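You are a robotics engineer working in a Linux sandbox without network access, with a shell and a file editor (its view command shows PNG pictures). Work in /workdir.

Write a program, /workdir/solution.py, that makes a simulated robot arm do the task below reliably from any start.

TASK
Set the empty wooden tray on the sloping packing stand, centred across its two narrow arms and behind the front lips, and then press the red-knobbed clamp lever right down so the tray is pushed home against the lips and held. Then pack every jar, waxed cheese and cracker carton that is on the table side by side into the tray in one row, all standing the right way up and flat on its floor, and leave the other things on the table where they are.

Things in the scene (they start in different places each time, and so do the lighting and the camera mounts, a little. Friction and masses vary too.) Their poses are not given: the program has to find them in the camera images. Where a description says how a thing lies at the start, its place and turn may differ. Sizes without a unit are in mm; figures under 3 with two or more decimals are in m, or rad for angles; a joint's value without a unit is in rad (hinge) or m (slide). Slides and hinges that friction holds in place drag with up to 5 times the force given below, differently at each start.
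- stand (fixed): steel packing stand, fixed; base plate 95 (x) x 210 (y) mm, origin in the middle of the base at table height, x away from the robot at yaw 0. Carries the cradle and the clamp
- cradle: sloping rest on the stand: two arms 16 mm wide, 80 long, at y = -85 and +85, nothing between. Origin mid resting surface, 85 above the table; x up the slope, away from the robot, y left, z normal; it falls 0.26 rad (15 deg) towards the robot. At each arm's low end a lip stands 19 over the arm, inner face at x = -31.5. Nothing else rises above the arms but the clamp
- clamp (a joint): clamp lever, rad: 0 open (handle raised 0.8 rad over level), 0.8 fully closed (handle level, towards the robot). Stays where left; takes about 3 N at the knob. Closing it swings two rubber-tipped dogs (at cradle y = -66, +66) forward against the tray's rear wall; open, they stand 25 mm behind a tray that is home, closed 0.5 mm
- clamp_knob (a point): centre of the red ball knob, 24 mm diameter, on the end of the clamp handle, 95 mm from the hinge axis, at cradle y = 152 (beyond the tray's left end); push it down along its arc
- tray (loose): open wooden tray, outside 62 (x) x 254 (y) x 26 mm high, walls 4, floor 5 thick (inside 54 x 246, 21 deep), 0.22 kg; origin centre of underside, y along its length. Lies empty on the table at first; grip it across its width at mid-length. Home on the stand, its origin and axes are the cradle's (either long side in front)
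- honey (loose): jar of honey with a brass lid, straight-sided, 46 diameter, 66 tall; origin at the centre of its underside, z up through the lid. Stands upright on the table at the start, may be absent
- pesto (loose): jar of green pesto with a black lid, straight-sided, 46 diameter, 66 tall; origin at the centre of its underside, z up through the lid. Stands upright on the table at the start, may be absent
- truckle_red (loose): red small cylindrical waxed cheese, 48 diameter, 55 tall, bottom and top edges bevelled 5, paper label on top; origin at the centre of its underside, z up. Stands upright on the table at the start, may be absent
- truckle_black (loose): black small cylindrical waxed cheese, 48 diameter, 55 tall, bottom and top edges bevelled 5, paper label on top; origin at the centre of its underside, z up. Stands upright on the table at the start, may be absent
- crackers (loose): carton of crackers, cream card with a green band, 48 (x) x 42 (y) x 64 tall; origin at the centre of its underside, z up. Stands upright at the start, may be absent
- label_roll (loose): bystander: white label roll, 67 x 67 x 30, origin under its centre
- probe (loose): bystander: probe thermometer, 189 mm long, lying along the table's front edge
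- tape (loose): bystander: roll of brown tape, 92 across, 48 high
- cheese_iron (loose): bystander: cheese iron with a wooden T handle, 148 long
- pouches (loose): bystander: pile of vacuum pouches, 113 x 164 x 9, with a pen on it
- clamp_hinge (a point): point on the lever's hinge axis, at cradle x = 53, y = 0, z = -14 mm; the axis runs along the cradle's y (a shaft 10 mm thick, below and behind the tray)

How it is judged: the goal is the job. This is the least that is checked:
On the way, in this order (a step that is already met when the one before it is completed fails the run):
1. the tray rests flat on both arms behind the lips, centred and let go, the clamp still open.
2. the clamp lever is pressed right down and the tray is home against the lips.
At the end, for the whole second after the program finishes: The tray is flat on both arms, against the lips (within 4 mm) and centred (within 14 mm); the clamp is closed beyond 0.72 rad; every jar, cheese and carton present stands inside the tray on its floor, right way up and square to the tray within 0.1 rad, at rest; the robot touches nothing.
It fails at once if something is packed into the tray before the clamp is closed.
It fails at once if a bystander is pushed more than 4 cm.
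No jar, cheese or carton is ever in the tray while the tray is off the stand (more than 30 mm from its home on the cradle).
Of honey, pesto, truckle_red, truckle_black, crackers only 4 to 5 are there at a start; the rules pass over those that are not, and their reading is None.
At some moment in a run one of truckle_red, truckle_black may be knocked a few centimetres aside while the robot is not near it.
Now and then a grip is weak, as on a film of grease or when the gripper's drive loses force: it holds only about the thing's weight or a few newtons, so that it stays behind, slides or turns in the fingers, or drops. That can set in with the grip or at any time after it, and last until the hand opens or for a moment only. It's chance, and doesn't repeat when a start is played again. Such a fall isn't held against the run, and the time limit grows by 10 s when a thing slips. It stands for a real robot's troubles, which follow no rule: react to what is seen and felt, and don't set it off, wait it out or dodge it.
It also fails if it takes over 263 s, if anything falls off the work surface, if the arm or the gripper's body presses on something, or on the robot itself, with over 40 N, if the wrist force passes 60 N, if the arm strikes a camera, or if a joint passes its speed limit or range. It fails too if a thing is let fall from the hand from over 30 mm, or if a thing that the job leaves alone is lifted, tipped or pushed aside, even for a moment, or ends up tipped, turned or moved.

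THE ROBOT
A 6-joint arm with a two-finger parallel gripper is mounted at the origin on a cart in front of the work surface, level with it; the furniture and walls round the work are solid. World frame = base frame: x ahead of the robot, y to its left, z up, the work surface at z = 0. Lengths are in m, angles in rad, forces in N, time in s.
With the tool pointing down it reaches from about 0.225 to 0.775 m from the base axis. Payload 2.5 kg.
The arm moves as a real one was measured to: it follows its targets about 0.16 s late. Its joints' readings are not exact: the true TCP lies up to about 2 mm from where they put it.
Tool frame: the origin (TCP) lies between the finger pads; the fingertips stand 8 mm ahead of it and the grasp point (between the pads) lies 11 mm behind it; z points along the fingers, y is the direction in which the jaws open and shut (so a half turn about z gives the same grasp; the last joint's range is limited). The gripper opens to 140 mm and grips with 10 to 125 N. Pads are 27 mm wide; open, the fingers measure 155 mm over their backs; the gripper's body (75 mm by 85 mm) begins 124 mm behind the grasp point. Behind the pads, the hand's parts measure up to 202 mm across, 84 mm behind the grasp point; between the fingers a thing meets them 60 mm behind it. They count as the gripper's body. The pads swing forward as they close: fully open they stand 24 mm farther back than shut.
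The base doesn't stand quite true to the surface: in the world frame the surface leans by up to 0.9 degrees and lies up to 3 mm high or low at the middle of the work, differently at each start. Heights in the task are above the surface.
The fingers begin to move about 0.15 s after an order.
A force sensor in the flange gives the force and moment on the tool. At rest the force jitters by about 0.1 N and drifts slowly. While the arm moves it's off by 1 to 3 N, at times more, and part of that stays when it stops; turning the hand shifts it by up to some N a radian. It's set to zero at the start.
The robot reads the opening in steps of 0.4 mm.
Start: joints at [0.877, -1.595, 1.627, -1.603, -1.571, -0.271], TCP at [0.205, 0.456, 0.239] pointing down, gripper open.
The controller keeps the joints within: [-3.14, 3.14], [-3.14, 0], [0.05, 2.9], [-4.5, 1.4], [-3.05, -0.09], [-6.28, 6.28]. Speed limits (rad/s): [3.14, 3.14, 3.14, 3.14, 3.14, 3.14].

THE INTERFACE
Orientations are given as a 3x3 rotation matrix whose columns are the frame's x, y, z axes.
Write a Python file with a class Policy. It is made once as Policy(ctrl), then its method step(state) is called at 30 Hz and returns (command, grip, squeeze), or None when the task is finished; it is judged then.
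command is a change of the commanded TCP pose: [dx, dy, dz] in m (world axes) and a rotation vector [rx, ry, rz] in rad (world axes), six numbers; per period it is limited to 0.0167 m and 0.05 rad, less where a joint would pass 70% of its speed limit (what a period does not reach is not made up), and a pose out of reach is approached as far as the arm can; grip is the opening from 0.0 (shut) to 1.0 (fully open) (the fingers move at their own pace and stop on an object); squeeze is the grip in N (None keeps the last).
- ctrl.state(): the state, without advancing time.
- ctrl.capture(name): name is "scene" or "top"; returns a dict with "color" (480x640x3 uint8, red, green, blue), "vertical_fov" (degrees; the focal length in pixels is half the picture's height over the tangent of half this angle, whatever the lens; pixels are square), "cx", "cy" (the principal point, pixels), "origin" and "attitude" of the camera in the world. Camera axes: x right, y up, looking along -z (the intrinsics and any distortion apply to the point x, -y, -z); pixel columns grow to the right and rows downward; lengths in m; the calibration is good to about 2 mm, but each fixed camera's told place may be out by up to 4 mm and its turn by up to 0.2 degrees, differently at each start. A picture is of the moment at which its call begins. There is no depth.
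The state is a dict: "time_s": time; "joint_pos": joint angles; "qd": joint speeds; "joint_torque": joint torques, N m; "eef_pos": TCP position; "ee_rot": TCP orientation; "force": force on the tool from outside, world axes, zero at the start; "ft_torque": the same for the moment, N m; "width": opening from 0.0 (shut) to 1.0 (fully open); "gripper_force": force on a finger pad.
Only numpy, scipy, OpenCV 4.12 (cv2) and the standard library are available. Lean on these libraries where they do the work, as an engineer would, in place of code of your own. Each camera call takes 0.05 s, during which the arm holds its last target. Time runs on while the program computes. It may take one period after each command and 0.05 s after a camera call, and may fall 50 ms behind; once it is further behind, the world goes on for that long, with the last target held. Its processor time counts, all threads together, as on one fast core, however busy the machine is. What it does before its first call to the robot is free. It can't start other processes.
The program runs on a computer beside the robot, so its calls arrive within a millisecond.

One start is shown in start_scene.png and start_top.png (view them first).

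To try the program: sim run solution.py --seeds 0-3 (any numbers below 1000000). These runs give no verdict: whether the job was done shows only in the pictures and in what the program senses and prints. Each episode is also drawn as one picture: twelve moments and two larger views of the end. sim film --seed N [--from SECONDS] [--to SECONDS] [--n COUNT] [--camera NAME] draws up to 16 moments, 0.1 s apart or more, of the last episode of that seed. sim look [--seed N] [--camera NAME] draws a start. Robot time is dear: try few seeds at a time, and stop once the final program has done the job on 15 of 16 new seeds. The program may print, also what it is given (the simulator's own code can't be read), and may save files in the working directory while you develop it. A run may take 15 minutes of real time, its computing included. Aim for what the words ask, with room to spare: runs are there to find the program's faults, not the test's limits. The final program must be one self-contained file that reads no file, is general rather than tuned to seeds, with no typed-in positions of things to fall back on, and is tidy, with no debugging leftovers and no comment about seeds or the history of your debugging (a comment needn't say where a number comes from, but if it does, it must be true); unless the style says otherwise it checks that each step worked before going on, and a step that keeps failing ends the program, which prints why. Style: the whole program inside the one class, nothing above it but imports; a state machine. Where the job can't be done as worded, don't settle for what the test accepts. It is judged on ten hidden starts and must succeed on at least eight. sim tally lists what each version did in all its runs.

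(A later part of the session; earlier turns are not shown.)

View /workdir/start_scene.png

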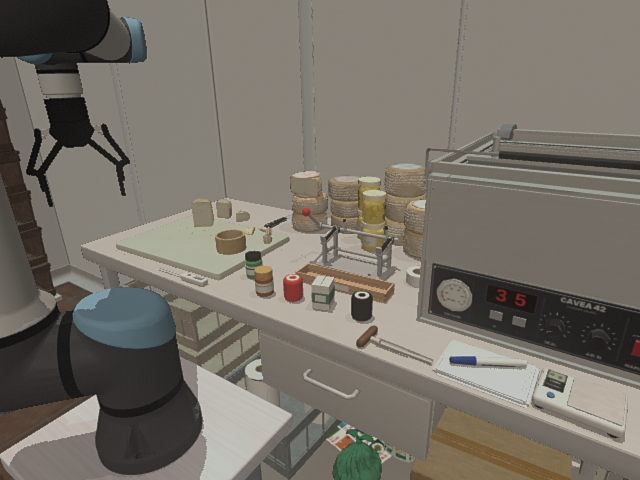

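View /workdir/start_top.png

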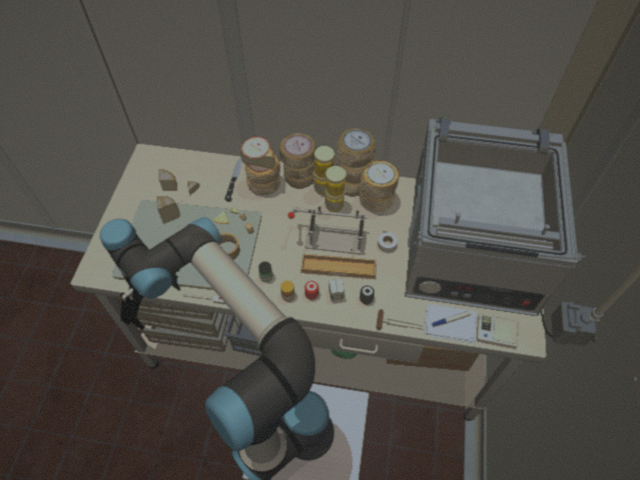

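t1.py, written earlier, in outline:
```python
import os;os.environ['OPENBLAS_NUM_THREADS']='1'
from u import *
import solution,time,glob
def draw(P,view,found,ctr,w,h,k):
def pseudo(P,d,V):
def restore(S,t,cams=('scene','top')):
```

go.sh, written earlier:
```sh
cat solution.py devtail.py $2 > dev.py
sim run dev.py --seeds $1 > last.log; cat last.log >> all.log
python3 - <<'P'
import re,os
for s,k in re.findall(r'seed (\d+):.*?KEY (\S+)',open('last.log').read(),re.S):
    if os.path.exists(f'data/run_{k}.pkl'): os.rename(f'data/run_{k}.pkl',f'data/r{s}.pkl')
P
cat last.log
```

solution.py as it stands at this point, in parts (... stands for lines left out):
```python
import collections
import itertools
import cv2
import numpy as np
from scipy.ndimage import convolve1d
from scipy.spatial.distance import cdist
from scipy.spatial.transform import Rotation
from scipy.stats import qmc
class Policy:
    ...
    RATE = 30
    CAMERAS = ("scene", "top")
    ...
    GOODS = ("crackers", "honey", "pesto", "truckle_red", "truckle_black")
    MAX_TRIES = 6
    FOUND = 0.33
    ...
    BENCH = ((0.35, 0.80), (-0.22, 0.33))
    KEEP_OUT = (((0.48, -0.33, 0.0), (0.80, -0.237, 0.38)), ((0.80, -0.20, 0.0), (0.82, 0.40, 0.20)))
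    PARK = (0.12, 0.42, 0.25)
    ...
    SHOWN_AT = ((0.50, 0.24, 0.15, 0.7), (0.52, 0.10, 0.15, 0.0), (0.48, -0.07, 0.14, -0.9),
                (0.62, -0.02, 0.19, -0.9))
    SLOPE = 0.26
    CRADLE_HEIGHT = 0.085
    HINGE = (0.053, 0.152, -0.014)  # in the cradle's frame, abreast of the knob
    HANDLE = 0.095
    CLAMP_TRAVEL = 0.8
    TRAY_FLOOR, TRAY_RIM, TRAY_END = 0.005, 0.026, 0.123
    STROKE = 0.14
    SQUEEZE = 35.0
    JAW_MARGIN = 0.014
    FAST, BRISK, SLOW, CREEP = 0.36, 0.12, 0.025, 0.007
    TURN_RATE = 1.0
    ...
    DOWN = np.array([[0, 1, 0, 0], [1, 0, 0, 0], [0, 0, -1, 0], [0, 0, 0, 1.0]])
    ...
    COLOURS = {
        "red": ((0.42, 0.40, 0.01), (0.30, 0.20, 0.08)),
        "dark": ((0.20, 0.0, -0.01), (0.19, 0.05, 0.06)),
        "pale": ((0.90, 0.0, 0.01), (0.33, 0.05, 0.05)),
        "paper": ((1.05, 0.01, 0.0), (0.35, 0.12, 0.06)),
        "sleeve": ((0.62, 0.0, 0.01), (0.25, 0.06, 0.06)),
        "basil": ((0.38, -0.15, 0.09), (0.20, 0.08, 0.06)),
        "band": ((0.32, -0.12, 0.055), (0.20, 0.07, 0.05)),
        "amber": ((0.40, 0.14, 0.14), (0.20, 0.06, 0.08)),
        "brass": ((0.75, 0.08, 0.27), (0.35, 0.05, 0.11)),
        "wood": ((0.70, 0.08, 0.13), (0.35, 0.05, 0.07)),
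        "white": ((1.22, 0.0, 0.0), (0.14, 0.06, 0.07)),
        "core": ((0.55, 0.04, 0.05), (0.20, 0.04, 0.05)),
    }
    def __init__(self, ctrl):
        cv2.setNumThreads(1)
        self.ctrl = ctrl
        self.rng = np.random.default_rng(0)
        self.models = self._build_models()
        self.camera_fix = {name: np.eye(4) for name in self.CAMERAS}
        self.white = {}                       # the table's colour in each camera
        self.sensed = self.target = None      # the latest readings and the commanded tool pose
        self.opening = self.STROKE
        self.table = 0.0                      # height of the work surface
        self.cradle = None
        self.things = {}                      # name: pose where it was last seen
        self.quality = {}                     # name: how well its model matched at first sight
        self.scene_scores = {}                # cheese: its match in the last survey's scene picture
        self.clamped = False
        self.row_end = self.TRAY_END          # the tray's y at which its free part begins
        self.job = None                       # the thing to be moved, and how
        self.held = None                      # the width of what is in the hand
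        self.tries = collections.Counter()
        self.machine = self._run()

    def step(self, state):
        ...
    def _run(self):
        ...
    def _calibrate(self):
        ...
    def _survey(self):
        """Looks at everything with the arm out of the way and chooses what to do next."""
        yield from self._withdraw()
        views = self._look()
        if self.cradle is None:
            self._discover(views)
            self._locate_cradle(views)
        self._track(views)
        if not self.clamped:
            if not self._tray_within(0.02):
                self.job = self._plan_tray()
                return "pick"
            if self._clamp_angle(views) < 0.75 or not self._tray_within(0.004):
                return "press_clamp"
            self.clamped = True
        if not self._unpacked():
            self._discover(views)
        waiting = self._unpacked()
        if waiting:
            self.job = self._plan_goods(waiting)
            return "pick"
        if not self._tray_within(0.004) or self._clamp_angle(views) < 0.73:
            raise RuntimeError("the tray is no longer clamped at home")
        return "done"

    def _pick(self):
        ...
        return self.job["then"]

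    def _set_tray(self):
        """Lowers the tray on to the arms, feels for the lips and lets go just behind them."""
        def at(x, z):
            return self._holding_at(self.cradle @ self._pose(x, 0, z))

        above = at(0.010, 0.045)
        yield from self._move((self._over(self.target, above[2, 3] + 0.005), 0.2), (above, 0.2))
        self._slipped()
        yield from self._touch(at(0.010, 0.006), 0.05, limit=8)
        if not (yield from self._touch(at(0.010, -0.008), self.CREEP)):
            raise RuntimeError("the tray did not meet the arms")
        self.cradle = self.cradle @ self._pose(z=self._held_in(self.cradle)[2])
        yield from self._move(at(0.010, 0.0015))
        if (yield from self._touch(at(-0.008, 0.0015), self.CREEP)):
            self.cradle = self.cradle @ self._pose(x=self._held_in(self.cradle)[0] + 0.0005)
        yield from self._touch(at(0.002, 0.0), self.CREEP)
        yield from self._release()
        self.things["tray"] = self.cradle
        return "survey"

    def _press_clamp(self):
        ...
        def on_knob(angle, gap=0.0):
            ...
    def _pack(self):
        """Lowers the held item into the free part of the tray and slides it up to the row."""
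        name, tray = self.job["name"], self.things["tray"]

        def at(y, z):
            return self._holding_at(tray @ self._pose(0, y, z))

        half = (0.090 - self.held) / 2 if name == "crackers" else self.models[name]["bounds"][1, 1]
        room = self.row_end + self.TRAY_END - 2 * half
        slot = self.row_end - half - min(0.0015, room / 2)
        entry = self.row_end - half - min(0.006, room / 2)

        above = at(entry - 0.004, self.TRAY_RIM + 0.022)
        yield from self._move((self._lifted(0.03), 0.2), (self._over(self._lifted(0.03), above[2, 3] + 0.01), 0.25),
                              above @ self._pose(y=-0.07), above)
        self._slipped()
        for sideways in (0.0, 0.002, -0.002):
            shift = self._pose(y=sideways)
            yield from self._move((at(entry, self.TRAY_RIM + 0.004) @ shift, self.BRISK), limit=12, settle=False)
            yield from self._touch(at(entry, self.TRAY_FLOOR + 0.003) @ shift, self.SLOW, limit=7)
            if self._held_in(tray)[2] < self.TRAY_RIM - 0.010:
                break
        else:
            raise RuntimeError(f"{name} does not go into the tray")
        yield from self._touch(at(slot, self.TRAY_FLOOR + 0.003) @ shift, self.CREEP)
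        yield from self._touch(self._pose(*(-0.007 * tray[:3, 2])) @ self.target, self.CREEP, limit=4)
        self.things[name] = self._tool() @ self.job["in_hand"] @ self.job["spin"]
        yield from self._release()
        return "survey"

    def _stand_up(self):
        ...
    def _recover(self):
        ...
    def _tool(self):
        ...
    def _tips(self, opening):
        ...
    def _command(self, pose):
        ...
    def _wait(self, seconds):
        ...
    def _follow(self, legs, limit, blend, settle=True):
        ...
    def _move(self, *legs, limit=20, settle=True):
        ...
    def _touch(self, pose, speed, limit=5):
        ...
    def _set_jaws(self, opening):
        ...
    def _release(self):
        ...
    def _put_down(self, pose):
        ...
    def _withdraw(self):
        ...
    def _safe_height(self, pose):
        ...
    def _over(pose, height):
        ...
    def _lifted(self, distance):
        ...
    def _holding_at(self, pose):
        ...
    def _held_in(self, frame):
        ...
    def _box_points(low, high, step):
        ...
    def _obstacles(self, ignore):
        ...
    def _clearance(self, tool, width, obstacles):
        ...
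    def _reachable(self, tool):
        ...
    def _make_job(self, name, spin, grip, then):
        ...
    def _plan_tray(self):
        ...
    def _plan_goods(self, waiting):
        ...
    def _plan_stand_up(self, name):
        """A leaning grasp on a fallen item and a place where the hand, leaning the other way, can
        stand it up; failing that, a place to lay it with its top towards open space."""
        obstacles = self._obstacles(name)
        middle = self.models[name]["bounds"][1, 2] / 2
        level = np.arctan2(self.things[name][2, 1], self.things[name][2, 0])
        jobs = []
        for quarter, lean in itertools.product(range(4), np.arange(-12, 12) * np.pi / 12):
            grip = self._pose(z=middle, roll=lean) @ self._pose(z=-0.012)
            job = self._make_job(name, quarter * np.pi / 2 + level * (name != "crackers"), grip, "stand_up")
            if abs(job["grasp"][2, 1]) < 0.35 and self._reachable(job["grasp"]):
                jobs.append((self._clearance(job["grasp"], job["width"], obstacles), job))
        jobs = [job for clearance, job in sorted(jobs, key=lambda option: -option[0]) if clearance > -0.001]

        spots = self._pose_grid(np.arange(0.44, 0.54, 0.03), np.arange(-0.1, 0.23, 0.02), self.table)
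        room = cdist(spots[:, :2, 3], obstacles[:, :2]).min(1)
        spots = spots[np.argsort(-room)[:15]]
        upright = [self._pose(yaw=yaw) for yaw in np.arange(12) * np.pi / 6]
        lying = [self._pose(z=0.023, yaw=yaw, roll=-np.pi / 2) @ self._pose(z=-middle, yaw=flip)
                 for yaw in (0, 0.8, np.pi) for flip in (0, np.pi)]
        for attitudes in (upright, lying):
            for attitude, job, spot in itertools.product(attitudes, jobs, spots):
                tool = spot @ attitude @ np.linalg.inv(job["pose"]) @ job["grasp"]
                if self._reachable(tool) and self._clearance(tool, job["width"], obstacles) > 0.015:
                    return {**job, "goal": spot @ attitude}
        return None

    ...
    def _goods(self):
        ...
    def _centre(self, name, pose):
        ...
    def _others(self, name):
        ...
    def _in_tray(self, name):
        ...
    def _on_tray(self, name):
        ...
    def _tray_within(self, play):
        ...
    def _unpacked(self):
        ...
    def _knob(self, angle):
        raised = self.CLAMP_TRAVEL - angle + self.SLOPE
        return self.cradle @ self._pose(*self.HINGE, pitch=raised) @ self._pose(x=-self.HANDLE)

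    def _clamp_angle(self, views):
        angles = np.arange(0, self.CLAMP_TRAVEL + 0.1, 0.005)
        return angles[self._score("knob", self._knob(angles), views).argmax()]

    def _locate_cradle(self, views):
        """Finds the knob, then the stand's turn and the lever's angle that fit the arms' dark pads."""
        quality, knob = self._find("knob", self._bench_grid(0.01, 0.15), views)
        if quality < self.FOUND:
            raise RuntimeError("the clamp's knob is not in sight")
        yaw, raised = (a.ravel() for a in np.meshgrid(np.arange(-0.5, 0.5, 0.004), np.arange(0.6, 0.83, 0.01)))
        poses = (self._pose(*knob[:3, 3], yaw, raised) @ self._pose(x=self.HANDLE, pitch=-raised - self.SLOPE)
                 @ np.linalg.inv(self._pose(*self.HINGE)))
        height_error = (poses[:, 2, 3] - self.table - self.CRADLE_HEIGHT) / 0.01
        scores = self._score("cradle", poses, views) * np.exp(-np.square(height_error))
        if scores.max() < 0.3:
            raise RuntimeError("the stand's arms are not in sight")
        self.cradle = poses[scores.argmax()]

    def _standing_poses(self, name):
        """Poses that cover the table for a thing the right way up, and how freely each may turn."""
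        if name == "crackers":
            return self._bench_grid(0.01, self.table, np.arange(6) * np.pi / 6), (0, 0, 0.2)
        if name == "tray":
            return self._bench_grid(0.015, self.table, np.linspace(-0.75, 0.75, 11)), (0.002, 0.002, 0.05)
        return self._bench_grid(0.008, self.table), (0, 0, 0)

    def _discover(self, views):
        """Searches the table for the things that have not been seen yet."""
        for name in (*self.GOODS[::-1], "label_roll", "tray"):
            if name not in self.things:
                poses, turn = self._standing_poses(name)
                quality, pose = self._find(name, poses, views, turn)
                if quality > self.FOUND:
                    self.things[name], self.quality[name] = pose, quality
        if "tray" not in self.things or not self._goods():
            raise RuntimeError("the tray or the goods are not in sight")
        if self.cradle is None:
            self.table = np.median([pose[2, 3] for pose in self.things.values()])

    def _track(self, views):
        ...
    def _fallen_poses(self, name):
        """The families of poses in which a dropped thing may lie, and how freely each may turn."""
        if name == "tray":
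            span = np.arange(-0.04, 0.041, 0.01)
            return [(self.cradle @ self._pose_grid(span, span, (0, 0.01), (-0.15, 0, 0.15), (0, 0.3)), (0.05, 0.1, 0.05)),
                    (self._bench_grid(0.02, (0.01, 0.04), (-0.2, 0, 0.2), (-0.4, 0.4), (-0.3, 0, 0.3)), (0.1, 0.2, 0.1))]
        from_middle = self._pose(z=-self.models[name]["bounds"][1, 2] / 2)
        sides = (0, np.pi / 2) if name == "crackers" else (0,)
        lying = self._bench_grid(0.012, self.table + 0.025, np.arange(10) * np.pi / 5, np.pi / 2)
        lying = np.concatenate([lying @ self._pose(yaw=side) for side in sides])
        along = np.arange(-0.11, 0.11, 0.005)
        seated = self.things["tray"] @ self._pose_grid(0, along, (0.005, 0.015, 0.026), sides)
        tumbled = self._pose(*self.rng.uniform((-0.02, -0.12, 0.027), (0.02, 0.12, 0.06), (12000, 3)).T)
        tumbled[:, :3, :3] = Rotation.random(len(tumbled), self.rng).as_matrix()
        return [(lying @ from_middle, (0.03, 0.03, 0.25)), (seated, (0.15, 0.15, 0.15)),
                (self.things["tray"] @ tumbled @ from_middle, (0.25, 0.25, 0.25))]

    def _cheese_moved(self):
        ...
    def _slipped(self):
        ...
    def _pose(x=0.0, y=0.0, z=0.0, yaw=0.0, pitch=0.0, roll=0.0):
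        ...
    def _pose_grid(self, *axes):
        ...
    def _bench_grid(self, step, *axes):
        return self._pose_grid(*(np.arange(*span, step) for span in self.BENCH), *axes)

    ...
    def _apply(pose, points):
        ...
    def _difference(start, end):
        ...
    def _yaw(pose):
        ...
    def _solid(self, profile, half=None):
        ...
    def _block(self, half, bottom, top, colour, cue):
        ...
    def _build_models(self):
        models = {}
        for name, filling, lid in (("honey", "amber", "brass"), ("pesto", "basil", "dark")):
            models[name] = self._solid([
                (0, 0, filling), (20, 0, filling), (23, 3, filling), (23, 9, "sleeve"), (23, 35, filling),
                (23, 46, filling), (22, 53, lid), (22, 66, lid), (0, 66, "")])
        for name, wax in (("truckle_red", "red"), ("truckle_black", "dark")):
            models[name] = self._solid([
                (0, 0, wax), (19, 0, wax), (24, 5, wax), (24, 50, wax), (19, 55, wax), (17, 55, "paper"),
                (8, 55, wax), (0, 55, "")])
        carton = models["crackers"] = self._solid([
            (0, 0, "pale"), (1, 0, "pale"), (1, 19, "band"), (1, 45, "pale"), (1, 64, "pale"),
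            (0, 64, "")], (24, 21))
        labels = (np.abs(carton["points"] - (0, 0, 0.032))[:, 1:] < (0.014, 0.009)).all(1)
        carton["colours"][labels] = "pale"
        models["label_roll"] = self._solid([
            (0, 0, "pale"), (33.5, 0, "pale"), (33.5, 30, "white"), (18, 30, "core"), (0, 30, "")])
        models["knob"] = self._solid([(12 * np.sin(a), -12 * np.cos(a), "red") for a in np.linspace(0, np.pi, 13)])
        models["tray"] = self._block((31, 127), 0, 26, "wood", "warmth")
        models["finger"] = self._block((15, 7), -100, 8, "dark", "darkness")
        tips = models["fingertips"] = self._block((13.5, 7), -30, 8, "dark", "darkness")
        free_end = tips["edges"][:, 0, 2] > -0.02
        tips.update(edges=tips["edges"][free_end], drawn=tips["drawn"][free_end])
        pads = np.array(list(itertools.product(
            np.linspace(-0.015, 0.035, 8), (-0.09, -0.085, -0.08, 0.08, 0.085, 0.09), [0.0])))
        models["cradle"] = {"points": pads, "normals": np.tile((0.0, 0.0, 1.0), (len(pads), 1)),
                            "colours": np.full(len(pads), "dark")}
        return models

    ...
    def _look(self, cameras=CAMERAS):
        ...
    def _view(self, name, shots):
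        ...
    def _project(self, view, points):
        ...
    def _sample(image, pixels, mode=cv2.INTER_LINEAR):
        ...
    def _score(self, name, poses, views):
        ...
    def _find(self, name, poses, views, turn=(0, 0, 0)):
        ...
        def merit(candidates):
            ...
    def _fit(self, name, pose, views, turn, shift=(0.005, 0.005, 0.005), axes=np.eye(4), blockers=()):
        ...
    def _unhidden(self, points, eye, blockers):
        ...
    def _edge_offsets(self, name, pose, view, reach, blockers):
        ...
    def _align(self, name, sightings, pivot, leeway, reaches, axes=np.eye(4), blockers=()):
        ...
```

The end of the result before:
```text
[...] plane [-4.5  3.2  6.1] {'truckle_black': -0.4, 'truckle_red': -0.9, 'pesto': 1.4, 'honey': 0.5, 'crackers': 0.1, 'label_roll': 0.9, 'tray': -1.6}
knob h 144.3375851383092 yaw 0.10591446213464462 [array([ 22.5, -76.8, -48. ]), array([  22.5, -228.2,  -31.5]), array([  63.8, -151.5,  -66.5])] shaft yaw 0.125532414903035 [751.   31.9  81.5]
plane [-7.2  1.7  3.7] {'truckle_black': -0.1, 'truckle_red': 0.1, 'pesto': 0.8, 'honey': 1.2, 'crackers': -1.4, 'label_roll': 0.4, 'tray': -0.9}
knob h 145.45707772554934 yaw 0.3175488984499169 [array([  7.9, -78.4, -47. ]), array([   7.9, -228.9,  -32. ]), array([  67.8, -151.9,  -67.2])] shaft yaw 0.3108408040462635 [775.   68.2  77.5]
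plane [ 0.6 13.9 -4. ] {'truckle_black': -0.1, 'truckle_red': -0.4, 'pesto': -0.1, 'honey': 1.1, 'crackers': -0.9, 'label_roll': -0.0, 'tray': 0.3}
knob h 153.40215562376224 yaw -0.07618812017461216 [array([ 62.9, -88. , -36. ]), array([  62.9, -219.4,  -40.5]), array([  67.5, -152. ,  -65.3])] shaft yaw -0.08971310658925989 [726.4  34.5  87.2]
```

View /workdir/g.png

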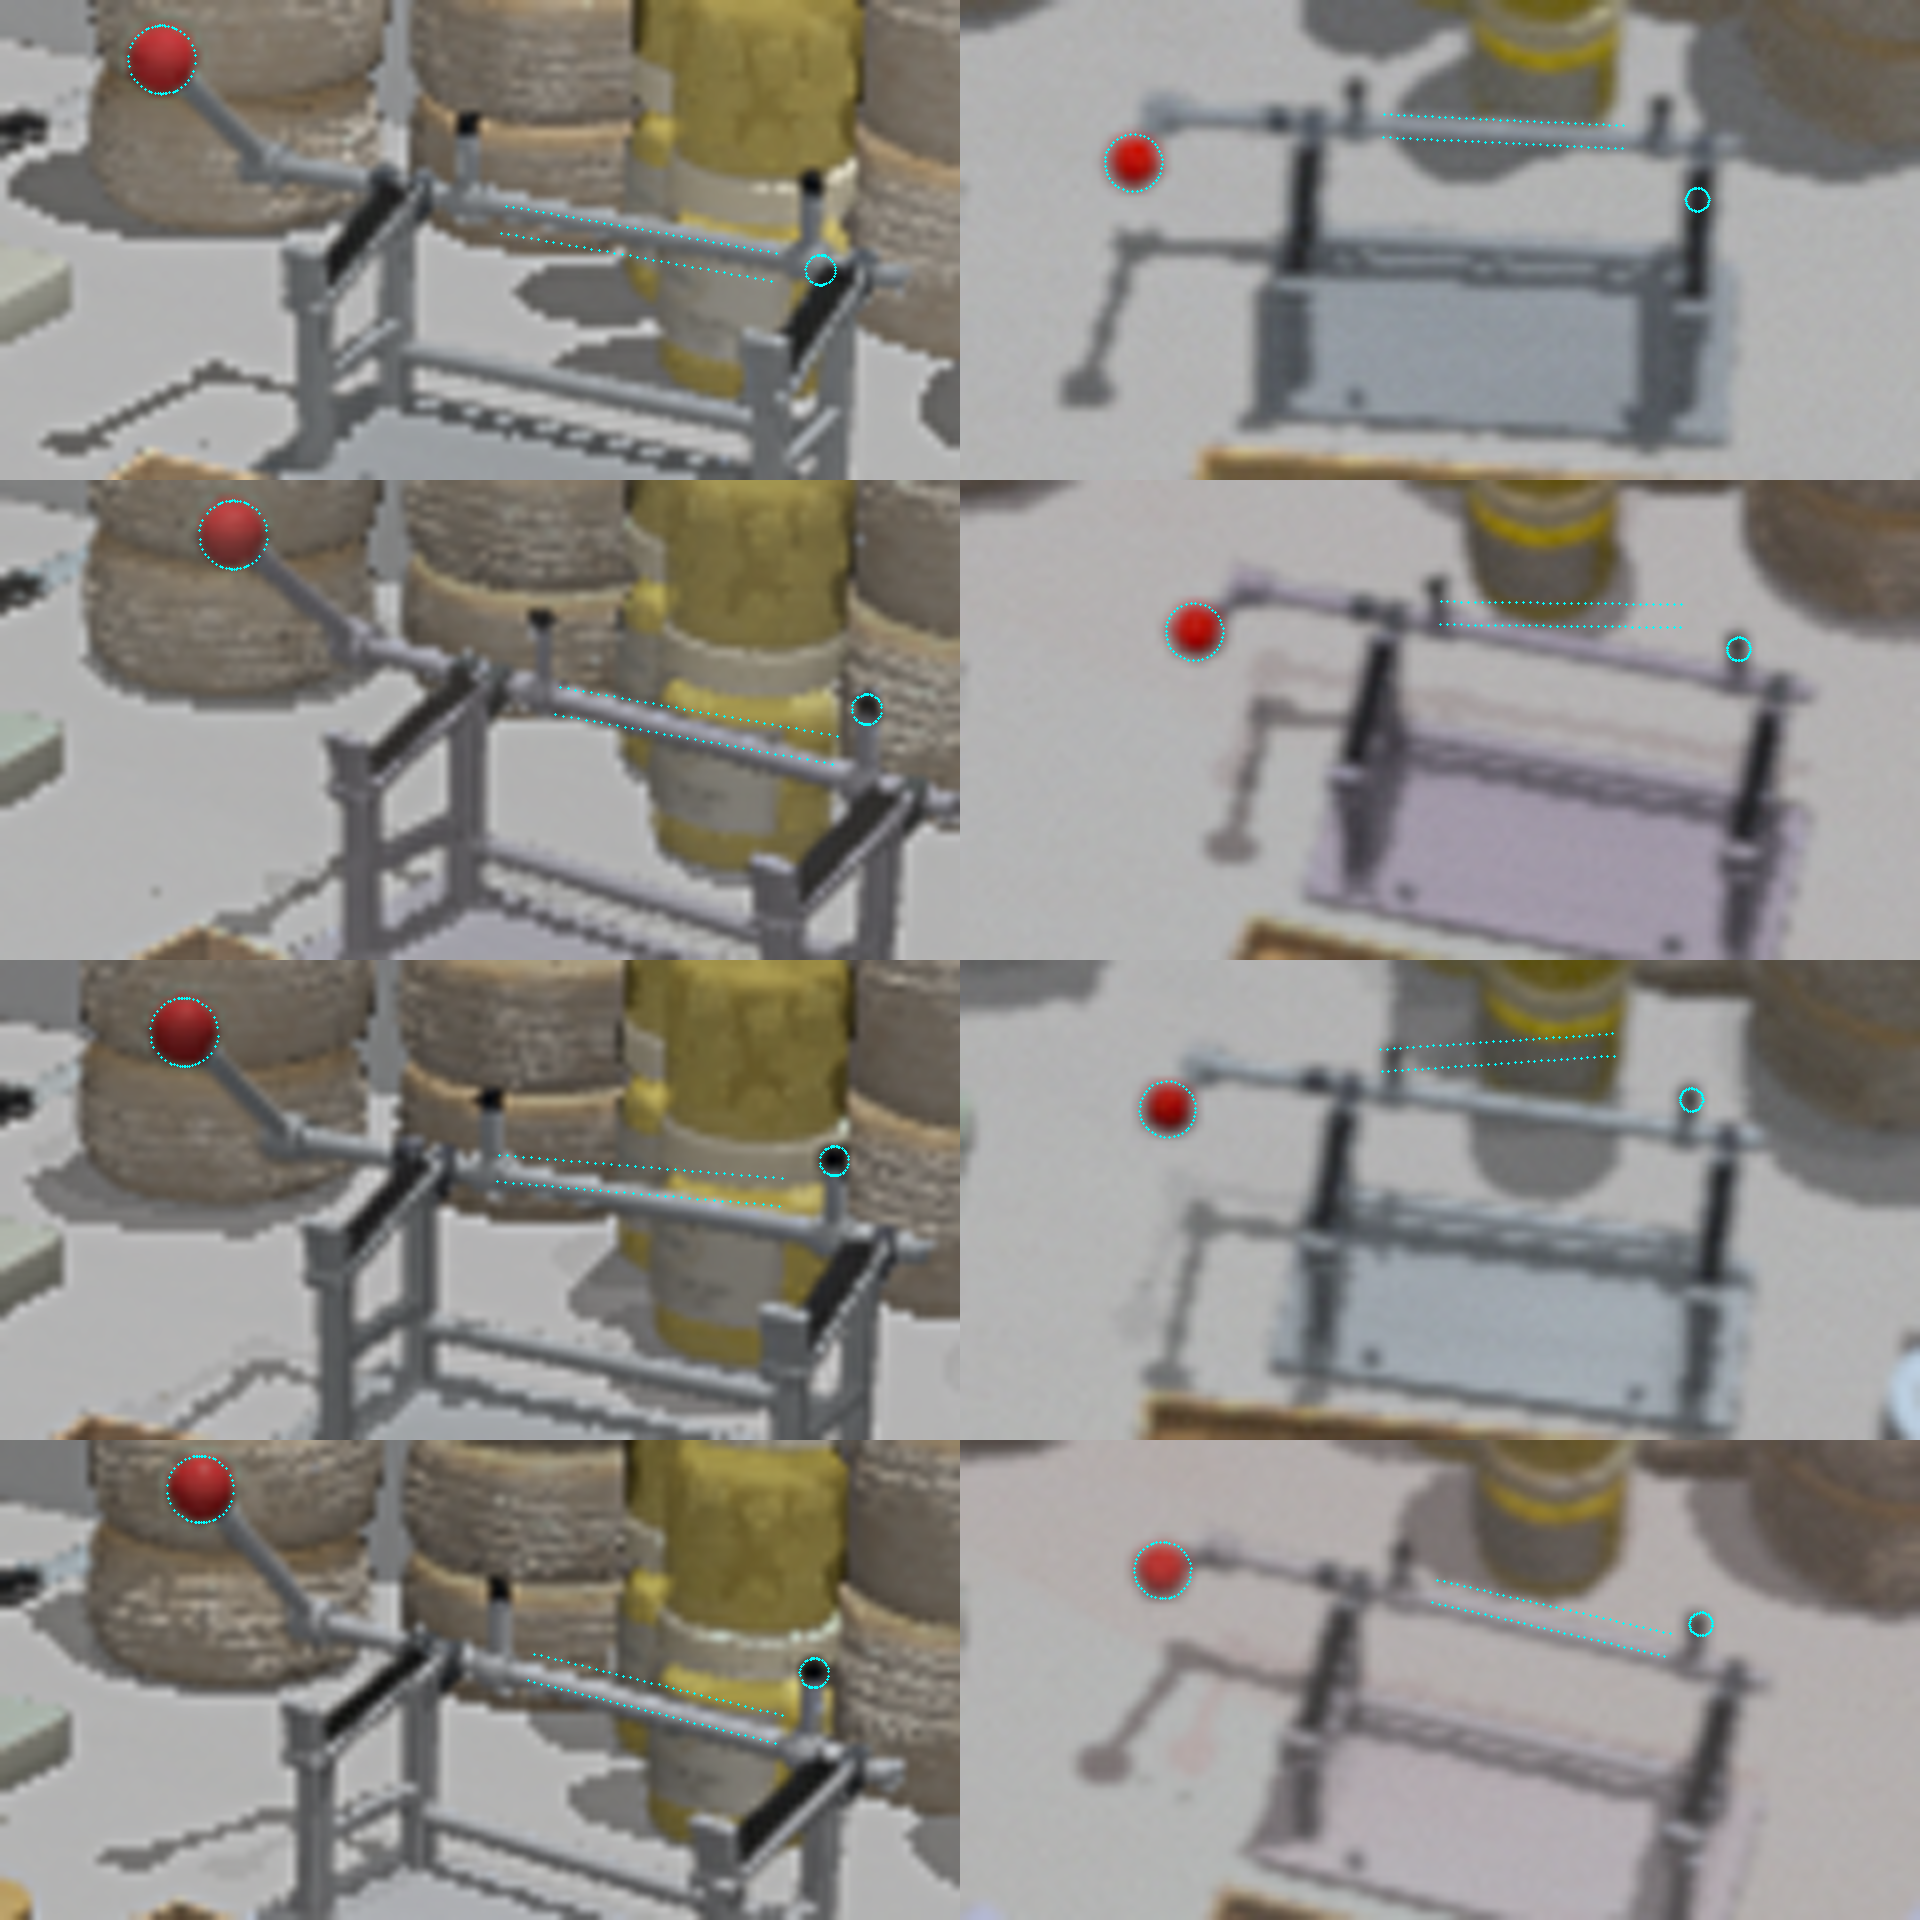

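```bash
cd /workdir; python3 - <<'E'
t=open('solution.py').read()
a=t.index('    def _locate_cradle');b=t.index('    def _standing_poses')
t=t[:a]+'''    def _locate_table(self):
        """Fits the table's plane to the things that stand on it."""
        feet = np.array([pose[:3, 3] for pose in self.things.values()])
        spread = feet - feet.mean(0)
        slope = np.linalg.solve(spread[:, :2].T @ spread[:, :2] + 0.01 * np.eye(2), spread[:, :2].T @ spread[:, 2])
        self.table = self._pose(z=feet.mean(0) @ (*-slope, 1), pitch=-slope[0], roll=slope[1])

    def _locate_cradle(self, views):
        """Finds the knob, then the stand's turn and the lever's angle that put the dogs' rubber
        tips and the arms' pads on dark spots of the pictures."""
        quality, knob = self._find("knob", self._bench_grid(0.01, 0.15), views)
        if quality < self.FOUND:
            raise RuntimeError("the clamp's knob is not in sight")
        yaw, angle = (a.ravel() for a in np.meshgrid(np.arange(-0.5, 0.5, 0.003), np.arange(-0.02, 0.25, 0.01)))
        at_knob = self.table @ self._pose(*np.linalg.solve(self.table, knob)[:3, 3], yaw, self.CLAMP_TRAVEL - angle)
        levers = at_knob @ self._pose(self.HANDLE, -self.HINGE[1], pitch=-self.CLAMP_TRAVEL)
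        cradles = levers @ self._pose(pitch=angle - self.SLOPE) @ self._pose(-self.HINGE[0], 0, -self.HINGE[2])
        tips = levers[:, None] @ self._pose_grid(0, (-0.066, 0.066), 0.032)
        pads = cradles[:, None] @ self._pose_grid((0, 0.015, 0.03), (-0.085, 0.085))
        contrast = 0
        for view, spots in itertools.product(views, (tips, pads)):
            light = view["tint"][..., 0]
            dimple = cv2.GaussianBlur(light, None, 3) - cv2.GaussianBlur(light, None, 0.8)
            contrast += self._sample(dimple, self._project(view, spots[..., :3, 3])).mean(1)
        if contrast.max() < 0.3:
            raise RuntimeError("the stand is not in sight")
        self.cradle = cradles[contrast.argmax()]

'''+t[b:]
a=t.index('        pads = np.array(list(');b=t.index('        return models')
t=t[:a]+t[b:]
t=t.replace('''        if self.cradle is None:
            self.table = np.median([pose[2, 3] for pose in self.things.values()])
''','').replace("            self._locate_cradle(views)","            self._locate_table()\n            self._locate_cradle(views)")
t=t.replace("self.table = 0.0                      # height of the work surface","self.table = np.eye(4)                # the work surface's frame")
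t=t.replace("return self._pose_grid(*(np.arange(*span","return self.table @ self._pose_grid(*(np.arange(*span")
t=t.replace("0.01, self.table, np","0.01, 0, np").replace("0.015, self.table, np","0.015, 0, np").replace("(0.008, self.table)","(0.008)").replace("self.table + 0.025","0.025")
t=t.replace("spots = self._pose_grid(np.arange(0.44, 0.54, 0.03), np.arange(-0.1, 0.23, 0.02), self.table)","spots = self.table @ self._pose_grid(np.arange(0.44, 0.54, 0.03), np.arange(-0.1, 0.23, 0.02))")
a=t.index('        above = at(0.010, 0.045)');b=t.index('        yield from self._touch(at(0.002')
t=t[:a]+'''        above = at(0.009, 0.045)
        yield from self._move((self._over(self.target, above[2, 3] + 0.005), 0.2), (above, 0.2))
        self._slipped()
        yield from self._move((at(0.009, 0.006), 0.05), limit=7)
        if not (yield from self._touch(at(0.009, -0.006), self.CREEP)):
            raise RuntimeError("the tray did not meet the arms")
        self.cradle = self.cradle @ self._pose(z=self._held_in(self.cradle)[2])
        yield from self._move(at(0.009, 0.0015))
        if (yield from self._touch(at(-0.006, 0.0015), self.CREEP)):
            self.cradle = self.cradle @ self._pose(x=self._held_in(self.cradle)[0] + 0.0005)
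'''+t[b:]
t=t.replace('''        half = (0.090 - self.held) / 2 if name == "crackers" else self.models[name]["bounds"][1, 1]''','''        half = self.models[name]["bounds"][1, int(self.held > 0.044)]''')
open('solution.py','w').write(t)
E
python3 - <<'E'
from t1 import *
T=[]
def allv():
    yield from calibrated()
    for s in (0,2,6,10,11,14):
        d=load(s);P=solution.Policy(None);yield P,pseudo(P,d,[P._view(n,d[n]) for n in P.CAMERAS])
for P,V in allv():
    P._discover(V);P._locate_table();P._locate_cradle(V);print(P.cradle[:3,3],P._yaw(P.cradle),P._clamp_angle(V),np.linalg.solve(P.table,P.cradle)[2,3])
    P.models['shaft']=P._solid([(0,-100,'pale'),(5,-100,'pale'),(5,100,'pale'),(0,100,'')])
    T.append(np.hstack([draw(P,v,{'shaft':P.cradle@P._pose(.053,0,-.014,roll=np.pi/2)},P.cradle[:3,3],100,50,5) for v in V]))
save('g.png',np.vstack([np.hstack(T[i:i+2]) for i in range(0,10,2)]))
E
```

View /workdir/g.png

```text
[0.691 0.051 0.082] 0.08199825746920354 0.075 0.08290515947909019
[0.673 0.023 0.085] -0.09501013079274008 0.07 0.0816233840801725
[0.686 0.04  0.081] 0.045987367207724346 0.075 0.08240470909718549
[0.668 0.04  0.082] -0.09201290651528884 0.0 0.08555809194563826
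[0.669 0.07  0.086] -0.10105690315488242 0.02 0.08351528339037505
[0.672 0.103 0.082] -0.07405663190404718 0.08 0.08504996395107117
[ 0.682 -0.004  0.088] -0.029051563928863895 0.095 0.08368231310885368
[0.66  0.059 0.088] -0.07702641101337193 0.01 0.08322678407481154
[ 0.666 -0.006  0.083] -0.11000193627604135 0.065 0.08476046749105408
[0.68  0.097 0.087] 0.057986496282789145 0.025 0.08525123758151165
```

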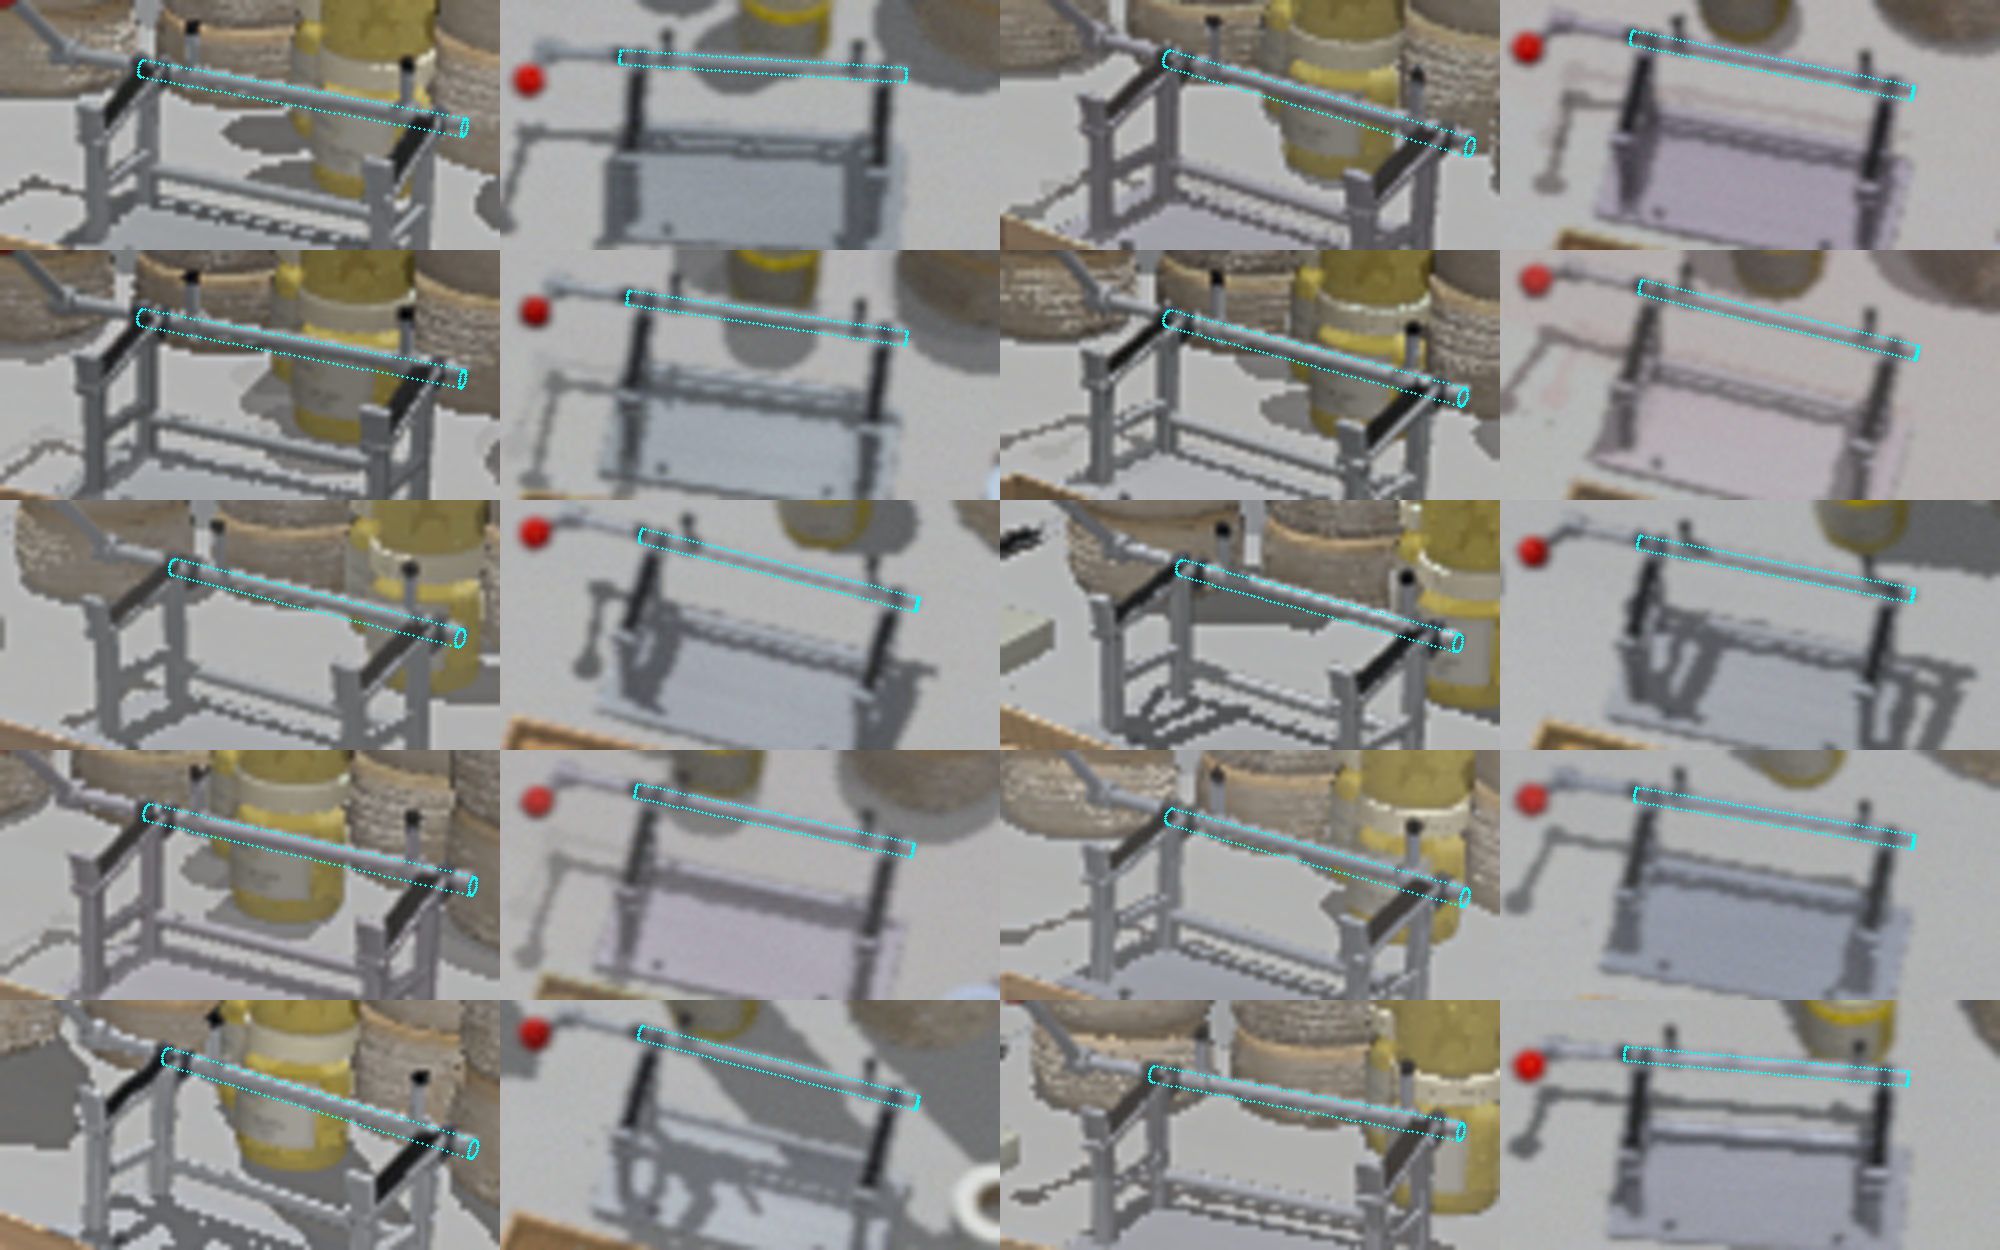

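```bash
cd /workdir; sed -i 's/(-0.066, 0.066), 0.032)/(-0.066, 0.066), 0.030)/' solution.py; time bash go.sh 9,4
```

```text
seed 9: stopped at 24.10 s: the program stopped with an error, or used up its computing time (24.1 s, 1.28 s of it while the program computed)
  peaks (forces smoothed over 0.04 s; joint_speed as a share of its limit): {'wrist_N': 6.06, 'joint_speed': 0.49}
  printed:
    Traceback (most recent call last):
      File "/workdir/dev.py", line 946, in step
        r=super().step(st)
      File "/workdir/dev.py", line 96, in step
        return next(self.machine, None)
      File "/workdir/dev.py", line 108, in _run
        state = yield from states[state]()
                ^^^^^^^^^^^^^^^^^^^^^^^^^^
      File "/workdir/dev.py", line 923, in g
        if n=='set_tray': s.say('cradle touch',s.rel(c0,s.cradle),'table %.4f'%s.table,s.cradle[:3,3]*1e3)
                                                                  ~~~~~~~~~~~~^~~~~~~~
    TypeError: only length-1 arrays can be converted to Python scalars
    KEY -0.24665
      .9.6 tray [-124.3   24.1  -54.5] r[ 0.7 25.3  6.5] free [-124.3   24.1  -54.5] r[ 0.7 25.2  6.5] clamp 0.090
      .9.6 pick tray set_tray [579.5  60.1  -1.3] yaw 0.11 w 0.062 clr 0.009
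      .16.3    hand  [-0.8  0.   0.1] rot -0.00 q 0.51 n1 w 60.5 F 37
      .18.1    hand  [-1.2  0.  -0.3] rot -0.00 q 0.57 n1 w 60.5 F 37
seed 4: stopped at 24.16 s: the program stopped with an error, or used up its computing time (24.16 s, 1.34 s of it while the program computed)
  peaks (forces smoothed over 0.04 s; joint_speed as a share of its limit): {'wrist_N': 10.71, 'joint_speed': 0.49}
  printed:
    Traceback (most recent call last):
      File "/workdir/dev.py", line 946, in step
        r=super().step(st)
      File "/workdir/dev.py", line 96, in step
        return next(self.machine, None)
      File "/workdir/dev.py", line 108, in _run
        state = yield from states[state]()
                ^^^^^^^^^^^^^^^^^^^^^^^^^^
      File "/workdir/dev.py", line 923, in g
        if n=='set_tray': s.say('cradle touch',s.rel(c0,s.cradle),'table %.4f'%s.table,s.cradle[:3,3]*1e3)
                                                                  ~~~~~~~~~~~~^~~~~~~~
    TypeError: only length-1 arrays can be converted to Python scalars
    KEY -0.23324
      .9.6 tray [-125.5   -5.3  -54.2] r[-1.  25.6 -2.9] free [-125.4   -5.3  -54.2] r[-1.  25.5 -3. ] clamp 0.090
      .9.6 pick tray set_tray [567.6  28.2   2.1] yaw -0.12 w 0.062 clr 0.031
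      .16.4    hand  [-0.7 -0.   0.2] rot -0.00 q 0.56 n1 w 60.5 F 37
      .18.2    hand  [-0.8  0.  -0.1] rot -0.00 q 0.52 n1 w 60.5 F 37
seed 4 drawn, picture: /workdir/pics/film_24_4.png
seed 9 drawn, picture: /workdir/pics/film_24_9.png
2 run

real	3m8.656s
user	0m0.070s
sys	0m0.051s
```

```bash
cd /workdir; sed -i "s/'table %.4f'%s.table,//" devtail.py; grep -n "cradle touch" devtail.py; wc -l solution.py; time bash go.sh 9,4
```

```text
19:            if n=='set_tray': s.say('cradle touch',s.rel(c0,s.cradle),s.cradle[:3,3]*1e3)
904 solution.py
seed 9: ran (146.4 s, 4.93 s of it while the program computed)
  peaks (forces smoothed over 0.04 s; joint_speed as a share of its limit): {'wrist_N': 36.26, 'joint_speed': 0.56}
  printed:
    KEY -0.24665
      .9.6 tray [-124.4   24.1  -54.6] r[ 0.7 25.2  6.5] free [-124.4   24.1  -54.5] r[ 0.7 25.3  6.5] clamp 0.095
      .9.6 pick tray set_tray [579.5  60.   -1.3] yaw 0.11 w 0.062 clr 0.009
      .16.4    hand  [-0.5  0.   0.2] rot -0.00 q 0.51 n1 w 60.5 F 37
      .18.1    hand  [-1.   0.  -0.3] rot -0.00 q 0.56 n1 w 60.5 F 37
      .23.9 cradle touch [ 3.6 -0.   0.1] r[-0.  0. -0.] [690.4  40.5  83.8]
      .27.1 tray [-0.7  0.5 -0.2] r[ 0.3 -0.5  0.6] free [-0.6  0.5 -0.3] r[ 0.3 -0.8  0.6] clamp 0.120
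    32.4 s, press_clamp: the hand met something on its way
      .35.7 tray [-0.5  0.6 -0.4] r[ 0.3 -0.8  0.7] free [-0.4  0.6 -0.4] r[ 0.3 -0.9  0.6] clamp 0.430
      .46.7 tray [-0.7  0.5 -0.4] r[ 0.2 -1.   0.8] free [-0.7  0.5 -0.4] r[ 0.2 -1.1  0.8] clamp 0.820
      .46.7 pick crackers pack [448.6 145.3  -1.5] yaw 1.16 w 0.048 clr 0.028
      .52.1    hand  [-0.6 -0.   0.6] rot -0.01 q 0.47 n1 w 47.2 F 34
      .54.6    hand  [-2.   0.  -0.2] rot -0.01 q 0.47 n1 w 47.2 F 34
      .59.0    put [ -1.2 101.    4.1]
      .61.9    in crackers [-2.6 99.3 -2.1] tilt [ 1.  -1.4] q 0.44/0.50
      .61.9 pick honey pack [449.7 245.9   0.7] yaw 0.01 w 0.046 clr 0.122
      .66.8    hand  [ 1.1 -0.   0.8] rot -0.01 q 0.45 n1 w 44.8 F 34
      .68.8    hand  [-0.6  0.  -0.2] rot 0.02 q 0.36 n4 w 44.8 F 34
      .72.8    put [-1.3 54.3  7. ]
      .75.7    in honey [-1.2 57.6 -2.3] tilt [ 0.1 -1.3] q 0.47/0.51
      .75.7 pick honey pack [684.9  98.8  85.7] yaw 0.07 w 0.046 clr 0.003
      .81.9    hand  [-1.8  0.  -0.7] rot -0.01 q 0.41 n1 w 44.8 F 35
    83.2 s, pack: the hand met something on its way
      .89.1    in honey [-11.6  49.5  -1. ] tilt [-11.6  -8.3] q 0.48/0.51
      .89.1 pick honey pack [678.4  92.4  85.5] yaw -0.36 w 0.046 clr 0.003
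      .95.9    hand  [-2.6  0.  -1.2] rot -0.01 q 0.53 n1 w 45.6 F 34
      .97.4    hand  [-2.   0.  -2.3] rot -0.01 q 0.38 n4 w 45.6 F 35
    98.1 s, pack: the hand met something on its way
      .106.0    in honey [-11.4  48.5  -3.2] tilt [-11.4  -8.8] q 0.47/0.51
      .106.0 pick honey pack [679.3  91.3  83.4] yaw -0.35 w 0.046 clr 0.002
      .111.7    hand SLIP [ 0.  -3.8  2.6] r[0.1 0.  0. ] [-3.9  0.  -2.6] rot 0.00 q 0.52 n1 w 44.8 F 35
    113.1 s, pick: honey slipped as it was lifted
      .116.5    in honey [-13.2  43.4  -4.3] tilt [-11.7  -7.7] q 0.49/0.51
      .116.5 pick honey pack [678.1  86.1  81.9] yaw -0.03 w 0.046 clr -0.001
    121.1 s, pick: the hand met something on its way
      .124.5    in honey [-16.2  40.9  -2.1] tilt [-12.2  -7.4] q 0.50/0.51
      .124.5 pick honey pack [675.   83.5  83.3] yaw -0.04 w 0.046 clr 0.002
      .130.1    hand  [-1.8  0.  -1.6] rot -0.00 q 0.44 n1 w 46.0 F 34
      .131.4    hand  [-2.6  0.  -2.8] rot -0.03 q 0.38 n4 w 46.0 F 35
    132.1 s, pack: the hand met something on its way
      .138.4    in honey [-18.7  42.7   5.3] tilt [-4.1  8.7] q 0.51/0.51
      .138.4 pick honey pack [668.3  79.9  88.9] yaw -0.08 w 0.046 clr 0.010
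      .145.1    hand  [-1.4  0.  -0.5] rot 0.00 q 0.44 n1 w 44.8 F 34
    Giving up: moving honey keeps failing.
seed 4: stopped at 197.87 s: the program stopped with an error, or used up its computing time (197.87 s, 8.59 s of it while the program computed)
  peaks (forces smoothed over 0.04 s; joint_speed as a share of its limit): {'wrist_N': 30.76, 'joint_speed': 0.54}
  printed:
    Traceback (most recent call last):
      File "/workdir/dev.py", line 946, in step
        r=super().step(st)
      File "/workdir/dev.py", line 96, in step
        return next(self.machine, None)
      File "/workdir/dev.py", line 108, in _run
        state = yield from states[state]()
                ^^^^^^^^^^^^^^^^^^^^^^^^^^
      File "/workdir/dev.py", line 922, in g
        r=yield from f()
          ^^^^^^^^^^^^^^
      File "/workdir/dev.py", line 139, in _survey
        views = self._look()
      File "/workdir/dev.py", line 944, in _look
        s.V=super()._look(*a);return s.V
            ~~~~~~~~~~~~~^^^^
      File "/workdir/dev.py", line 759, in _look
        return [self._view(name, shots[name]) for name in cameras]
                ~~~~~~~~~~^^^^^^^^^^^^^^^^^^^
      File "/workdir/dev.py", line 941, in _view
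        pickle.dump(('shot',dict(t=s.sensed['time_s'],state=s.cur,name=n,shot={**shots[0],'color':np.mean([x['color'] for x in shots],0,dtype=np.float32).round().astype(np.uint8) if len(shots)>1 else shots[0]['color']},attrs={k:getattr(s,k) for k in('camera_fix','white','things','quality','cradle','clamped','table','job','held','sensed')})),s.f)
        ~~~~~~~~~~~^^^^^^^^^^^^^^^^^^^^^^^^^^^^^^^^^^^^^^^^^^^^^^^^^^^^^^^^^^^^^^^^^^^^^^^^^^^^^^^^^^^^^^^^^^^^^^^^^^^^^^^^^^^^^^^^^^^^^^^^^^^^^^^^^^^^^^^^^^^^^^^^^^^^^^^^^^^^^^^^^^^^^^^^^^^^^^^^^^^^^^^^^^^^^^^^^^^^^^^^^^^^^^^^^^^^^^^^^^^^^^^^^^^^^^^^^^^^^^^^^^^^^^^^^^^^^^^^^^^^^^^^^^^^^^^^^^^^^^^^^^^^^^^^^^^^^^^^^^^^^^^^^^^^^^^^^^^^^^^^^^^^^^^^
    OSError: [Errno 27] File too large
    KEY -0.23324
      .9.4 tray [-125.2   -5.1  -54.4] r[-1.  25.3 -3. ] free [-125.2   -5.1  -54.4] r[-1.  25.3 -2.9] clamp 0.090
      .9.4 pick tray set_tray [567.6  28.3   2.1] yaw -0.12 w 0.062 clr 0.030
      .16.2    hand  [-0.7 -0.   0.2] rot -0.00 q 0.55 n1 w 60.5 F 37
      .18.0    hand  [-0.9  0.  -0.1] rot -0.00 q 0.53 n1 w 60.5 F 37
      .23.9 cradle touch [2.7 0.  0.1] r[-0.  0.  0.] [677.5  23.   87.3]
      .27.0 tray [-0.3  0.3 -1. ] r[ 0.1 -0.4  0.9] free [-0.3  0.3 -0.9] r[ 0.1 -0.6  0.9] clamp 0.115
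      .38.0 tray [-0.1  0.4 -1.1] r[ 0.1 -0.7  0.9] free [-0.1  0.4 -1.1] r[ 0.1 -0.8  0.9] clamp 0.815
      .38.0 pick honey pack [446.7  62.1   3.3] yaw 0.01 w 0.046 clr 0.047
      .43.6    hand  [ 0.6 -0.  -0.2] rot -0.00 q 0.34 n4 w 45.2 F 34
      .45.4    hand  [ 0.6  0.  -0.3] rot -0.00 q 0.42 n1 w 45.2 F 34
      .49.5    put [-1.2 98.6  6.2]
      .52.4    in honey [-4.7 99.5 -0.1] tilt [0.7 0.1] q 0.48/0.47
      .52.4 pick pesto pack [482.8 249.    4.7] yaw -0.00 w 0.046 clr 0.039
      .57.5    hand  [ 2.6 -0.   1. ] rot 0.02 q 0.54 n1 w 44.8 F 35
      .59.5    hand  [ 0.9 -0.   0.4] rot 0.02 q 0.50 n1 w 44.8 F 35
      .63.3    put [-1.2 51.8  7.7]
      .66.2    in pesto [-5.9 53.   1.4] tilt [0.1 0.5] q 0.52/0.56
      .66.2 pick truckle_red pack [470.3 171.8   2.8] yaw -0.01 w 0.048 clr 0.099
      .71.6    hand SLIP [ -0.    1.3 -10.4] r[ 0.7 -0.  -0. ] [ 1.  -0.   0.1] rot -0.03 q 0.36 n4 w 47.6 F 2
    73.0 s, pick: truckle_red slipped as it was lifted
      .75.9 pick truckle_red pack [467.2 172.    2.8] yaw -0.01 w 0.048 clr 0.102
      .81.1    hand  [ 0.6 -0.   0.5] rot -0.01 q 0.49 n1 w 46.4 F 34
      .83.0    hand  [ 0.  -0.   1.1] rot -0.00 q 0.49 n1 w 46.4 F 34
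      .87.0    put [-1.1  4.2  6.8]
      .90.0    in truckle_red [-4.2  4.8  0.3] tilt [1.1 0.7] q 0.53/0.58
      .90.0 pick truckle_black pack [444.6 -22.5   3.1] yaw -0.02 w 0.048 clr 0.095
      .95.3    hand  [-0.7  0.   0.2] rot 0.01 q 0.58 n1 w 46.4 F 34
      .97.1    hand  [-0.9  0.   0.5] rot 0.00 q 0.55 n1 w 46.4 F 34
      .101.2    put [ -1.1 -44.    6.5]
      .104.2    in truckle_black [ -4.2 -44.3   0.7] tilt [1.  0.7] q 0.46/0.57
      .104.2 pick crackers pack [ 508.6 -160.3    2.5] yaw -0.67 w 0.048 clr 0.006
      .110.0    hand  [ 1.8 -0.   0.2] rot 0.04 q 0.61 n1 w 47.2 F 35
      .112.0    hand  [ 1.9 -0.   0.7] rot 0.03 q 0.50 n1 w 47.2 F 35
      .116.2    put [ -1.1 -90.2   5.8]
      .119.3    in crackers [ -3.8 -87.3  -0.7] tilt [ 0.7 -0. ] q 0.40/0.50
      .119.3 pick crackers pack [665.4 -62.3  89.1] yaw -0.06 w 0.048 clr 0.004
      .126.0    hand  [-1.2 -0.   1.2] rot -0.02 q 0.49 n1 w 47.2 F 35
      .127.5    hand  [ 0.8 -0.  -0.5] rot -0.03 q 0.23 n4 w 47.2 F 40
    130.2 s, pack: crackers does not go into the tray
      .136.7 pick truckle_black stand_up [682.  -17.4 109.8] yaw 1.67 w 0.048 clr -0.000
      .144.5    hand  [-1.5 -0.   1.2] rot 0.00 q 0.68 n1 w 46.0 F 35
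      .148.1    hand  [-2.2 -0.   2.2] rot 0.02 q 0.48 n1 w 46.0 F 35
      .154.8 pick pesto pack [685.2 101.9  96.9] yaw -0.33 w 0.046 clr 0.004
      .161.1    hand  [-0.5 -0.   1.3] rot 0.01 q 0.43 n1 w 46.4 F 34
      .162.5    hand  [-0.9 -0.   1.7] rot -0.01 q 0.48 n1 w 46.0 F 35
      .165.8    put [ 0.6 71.  14.2]
      .168.7    in pesto [-2.4 64.5  4.5] tilt [-14.9 -11.9] q 0.53/0.56
      .168.7 pick pesto pack [683.   90.6  96.6] yaw -0.21 w 0.046 clr 0.006
      .175.9    hand  [-0.  -0.   2.3] rot 0.02 q 0.46 n1 w 46.0 F 34
      .177.2    hand  [-1.5 -0.   2.3] rot -0.00 q 0.52 n1 w 45.6 F 35
      .180.4    put [ 0.2 71.2 14.4]
      .183.3    in pesto [-2.3 64.8  5.2] tilt [-17.7 -11.9] q 0.53/0.56
      .183.3 pick pesto pack [683.9  90.8  97.8] yaw -0.29 w 0.046 clr 0.005
      .190.2    hand  [ 0.5 -0.   2.3] rot 0.03 q 0.44 n1 w 46.4 F 33
      .191.6    hand  [-1.  -0.   2.5] rot -0.01 q 0.50 n1 w 46.0 F 35
      .194.8    put [ 0.7 70.8 15.4]
seed 4 drawn, picture: /workdir/pics/film_26_4.png
seed 9 drawn, picture: /workdir/pics/film_26_9.png
2 run

real	13m15.026s
user	0m0.122s
sys	0m0.024s
```

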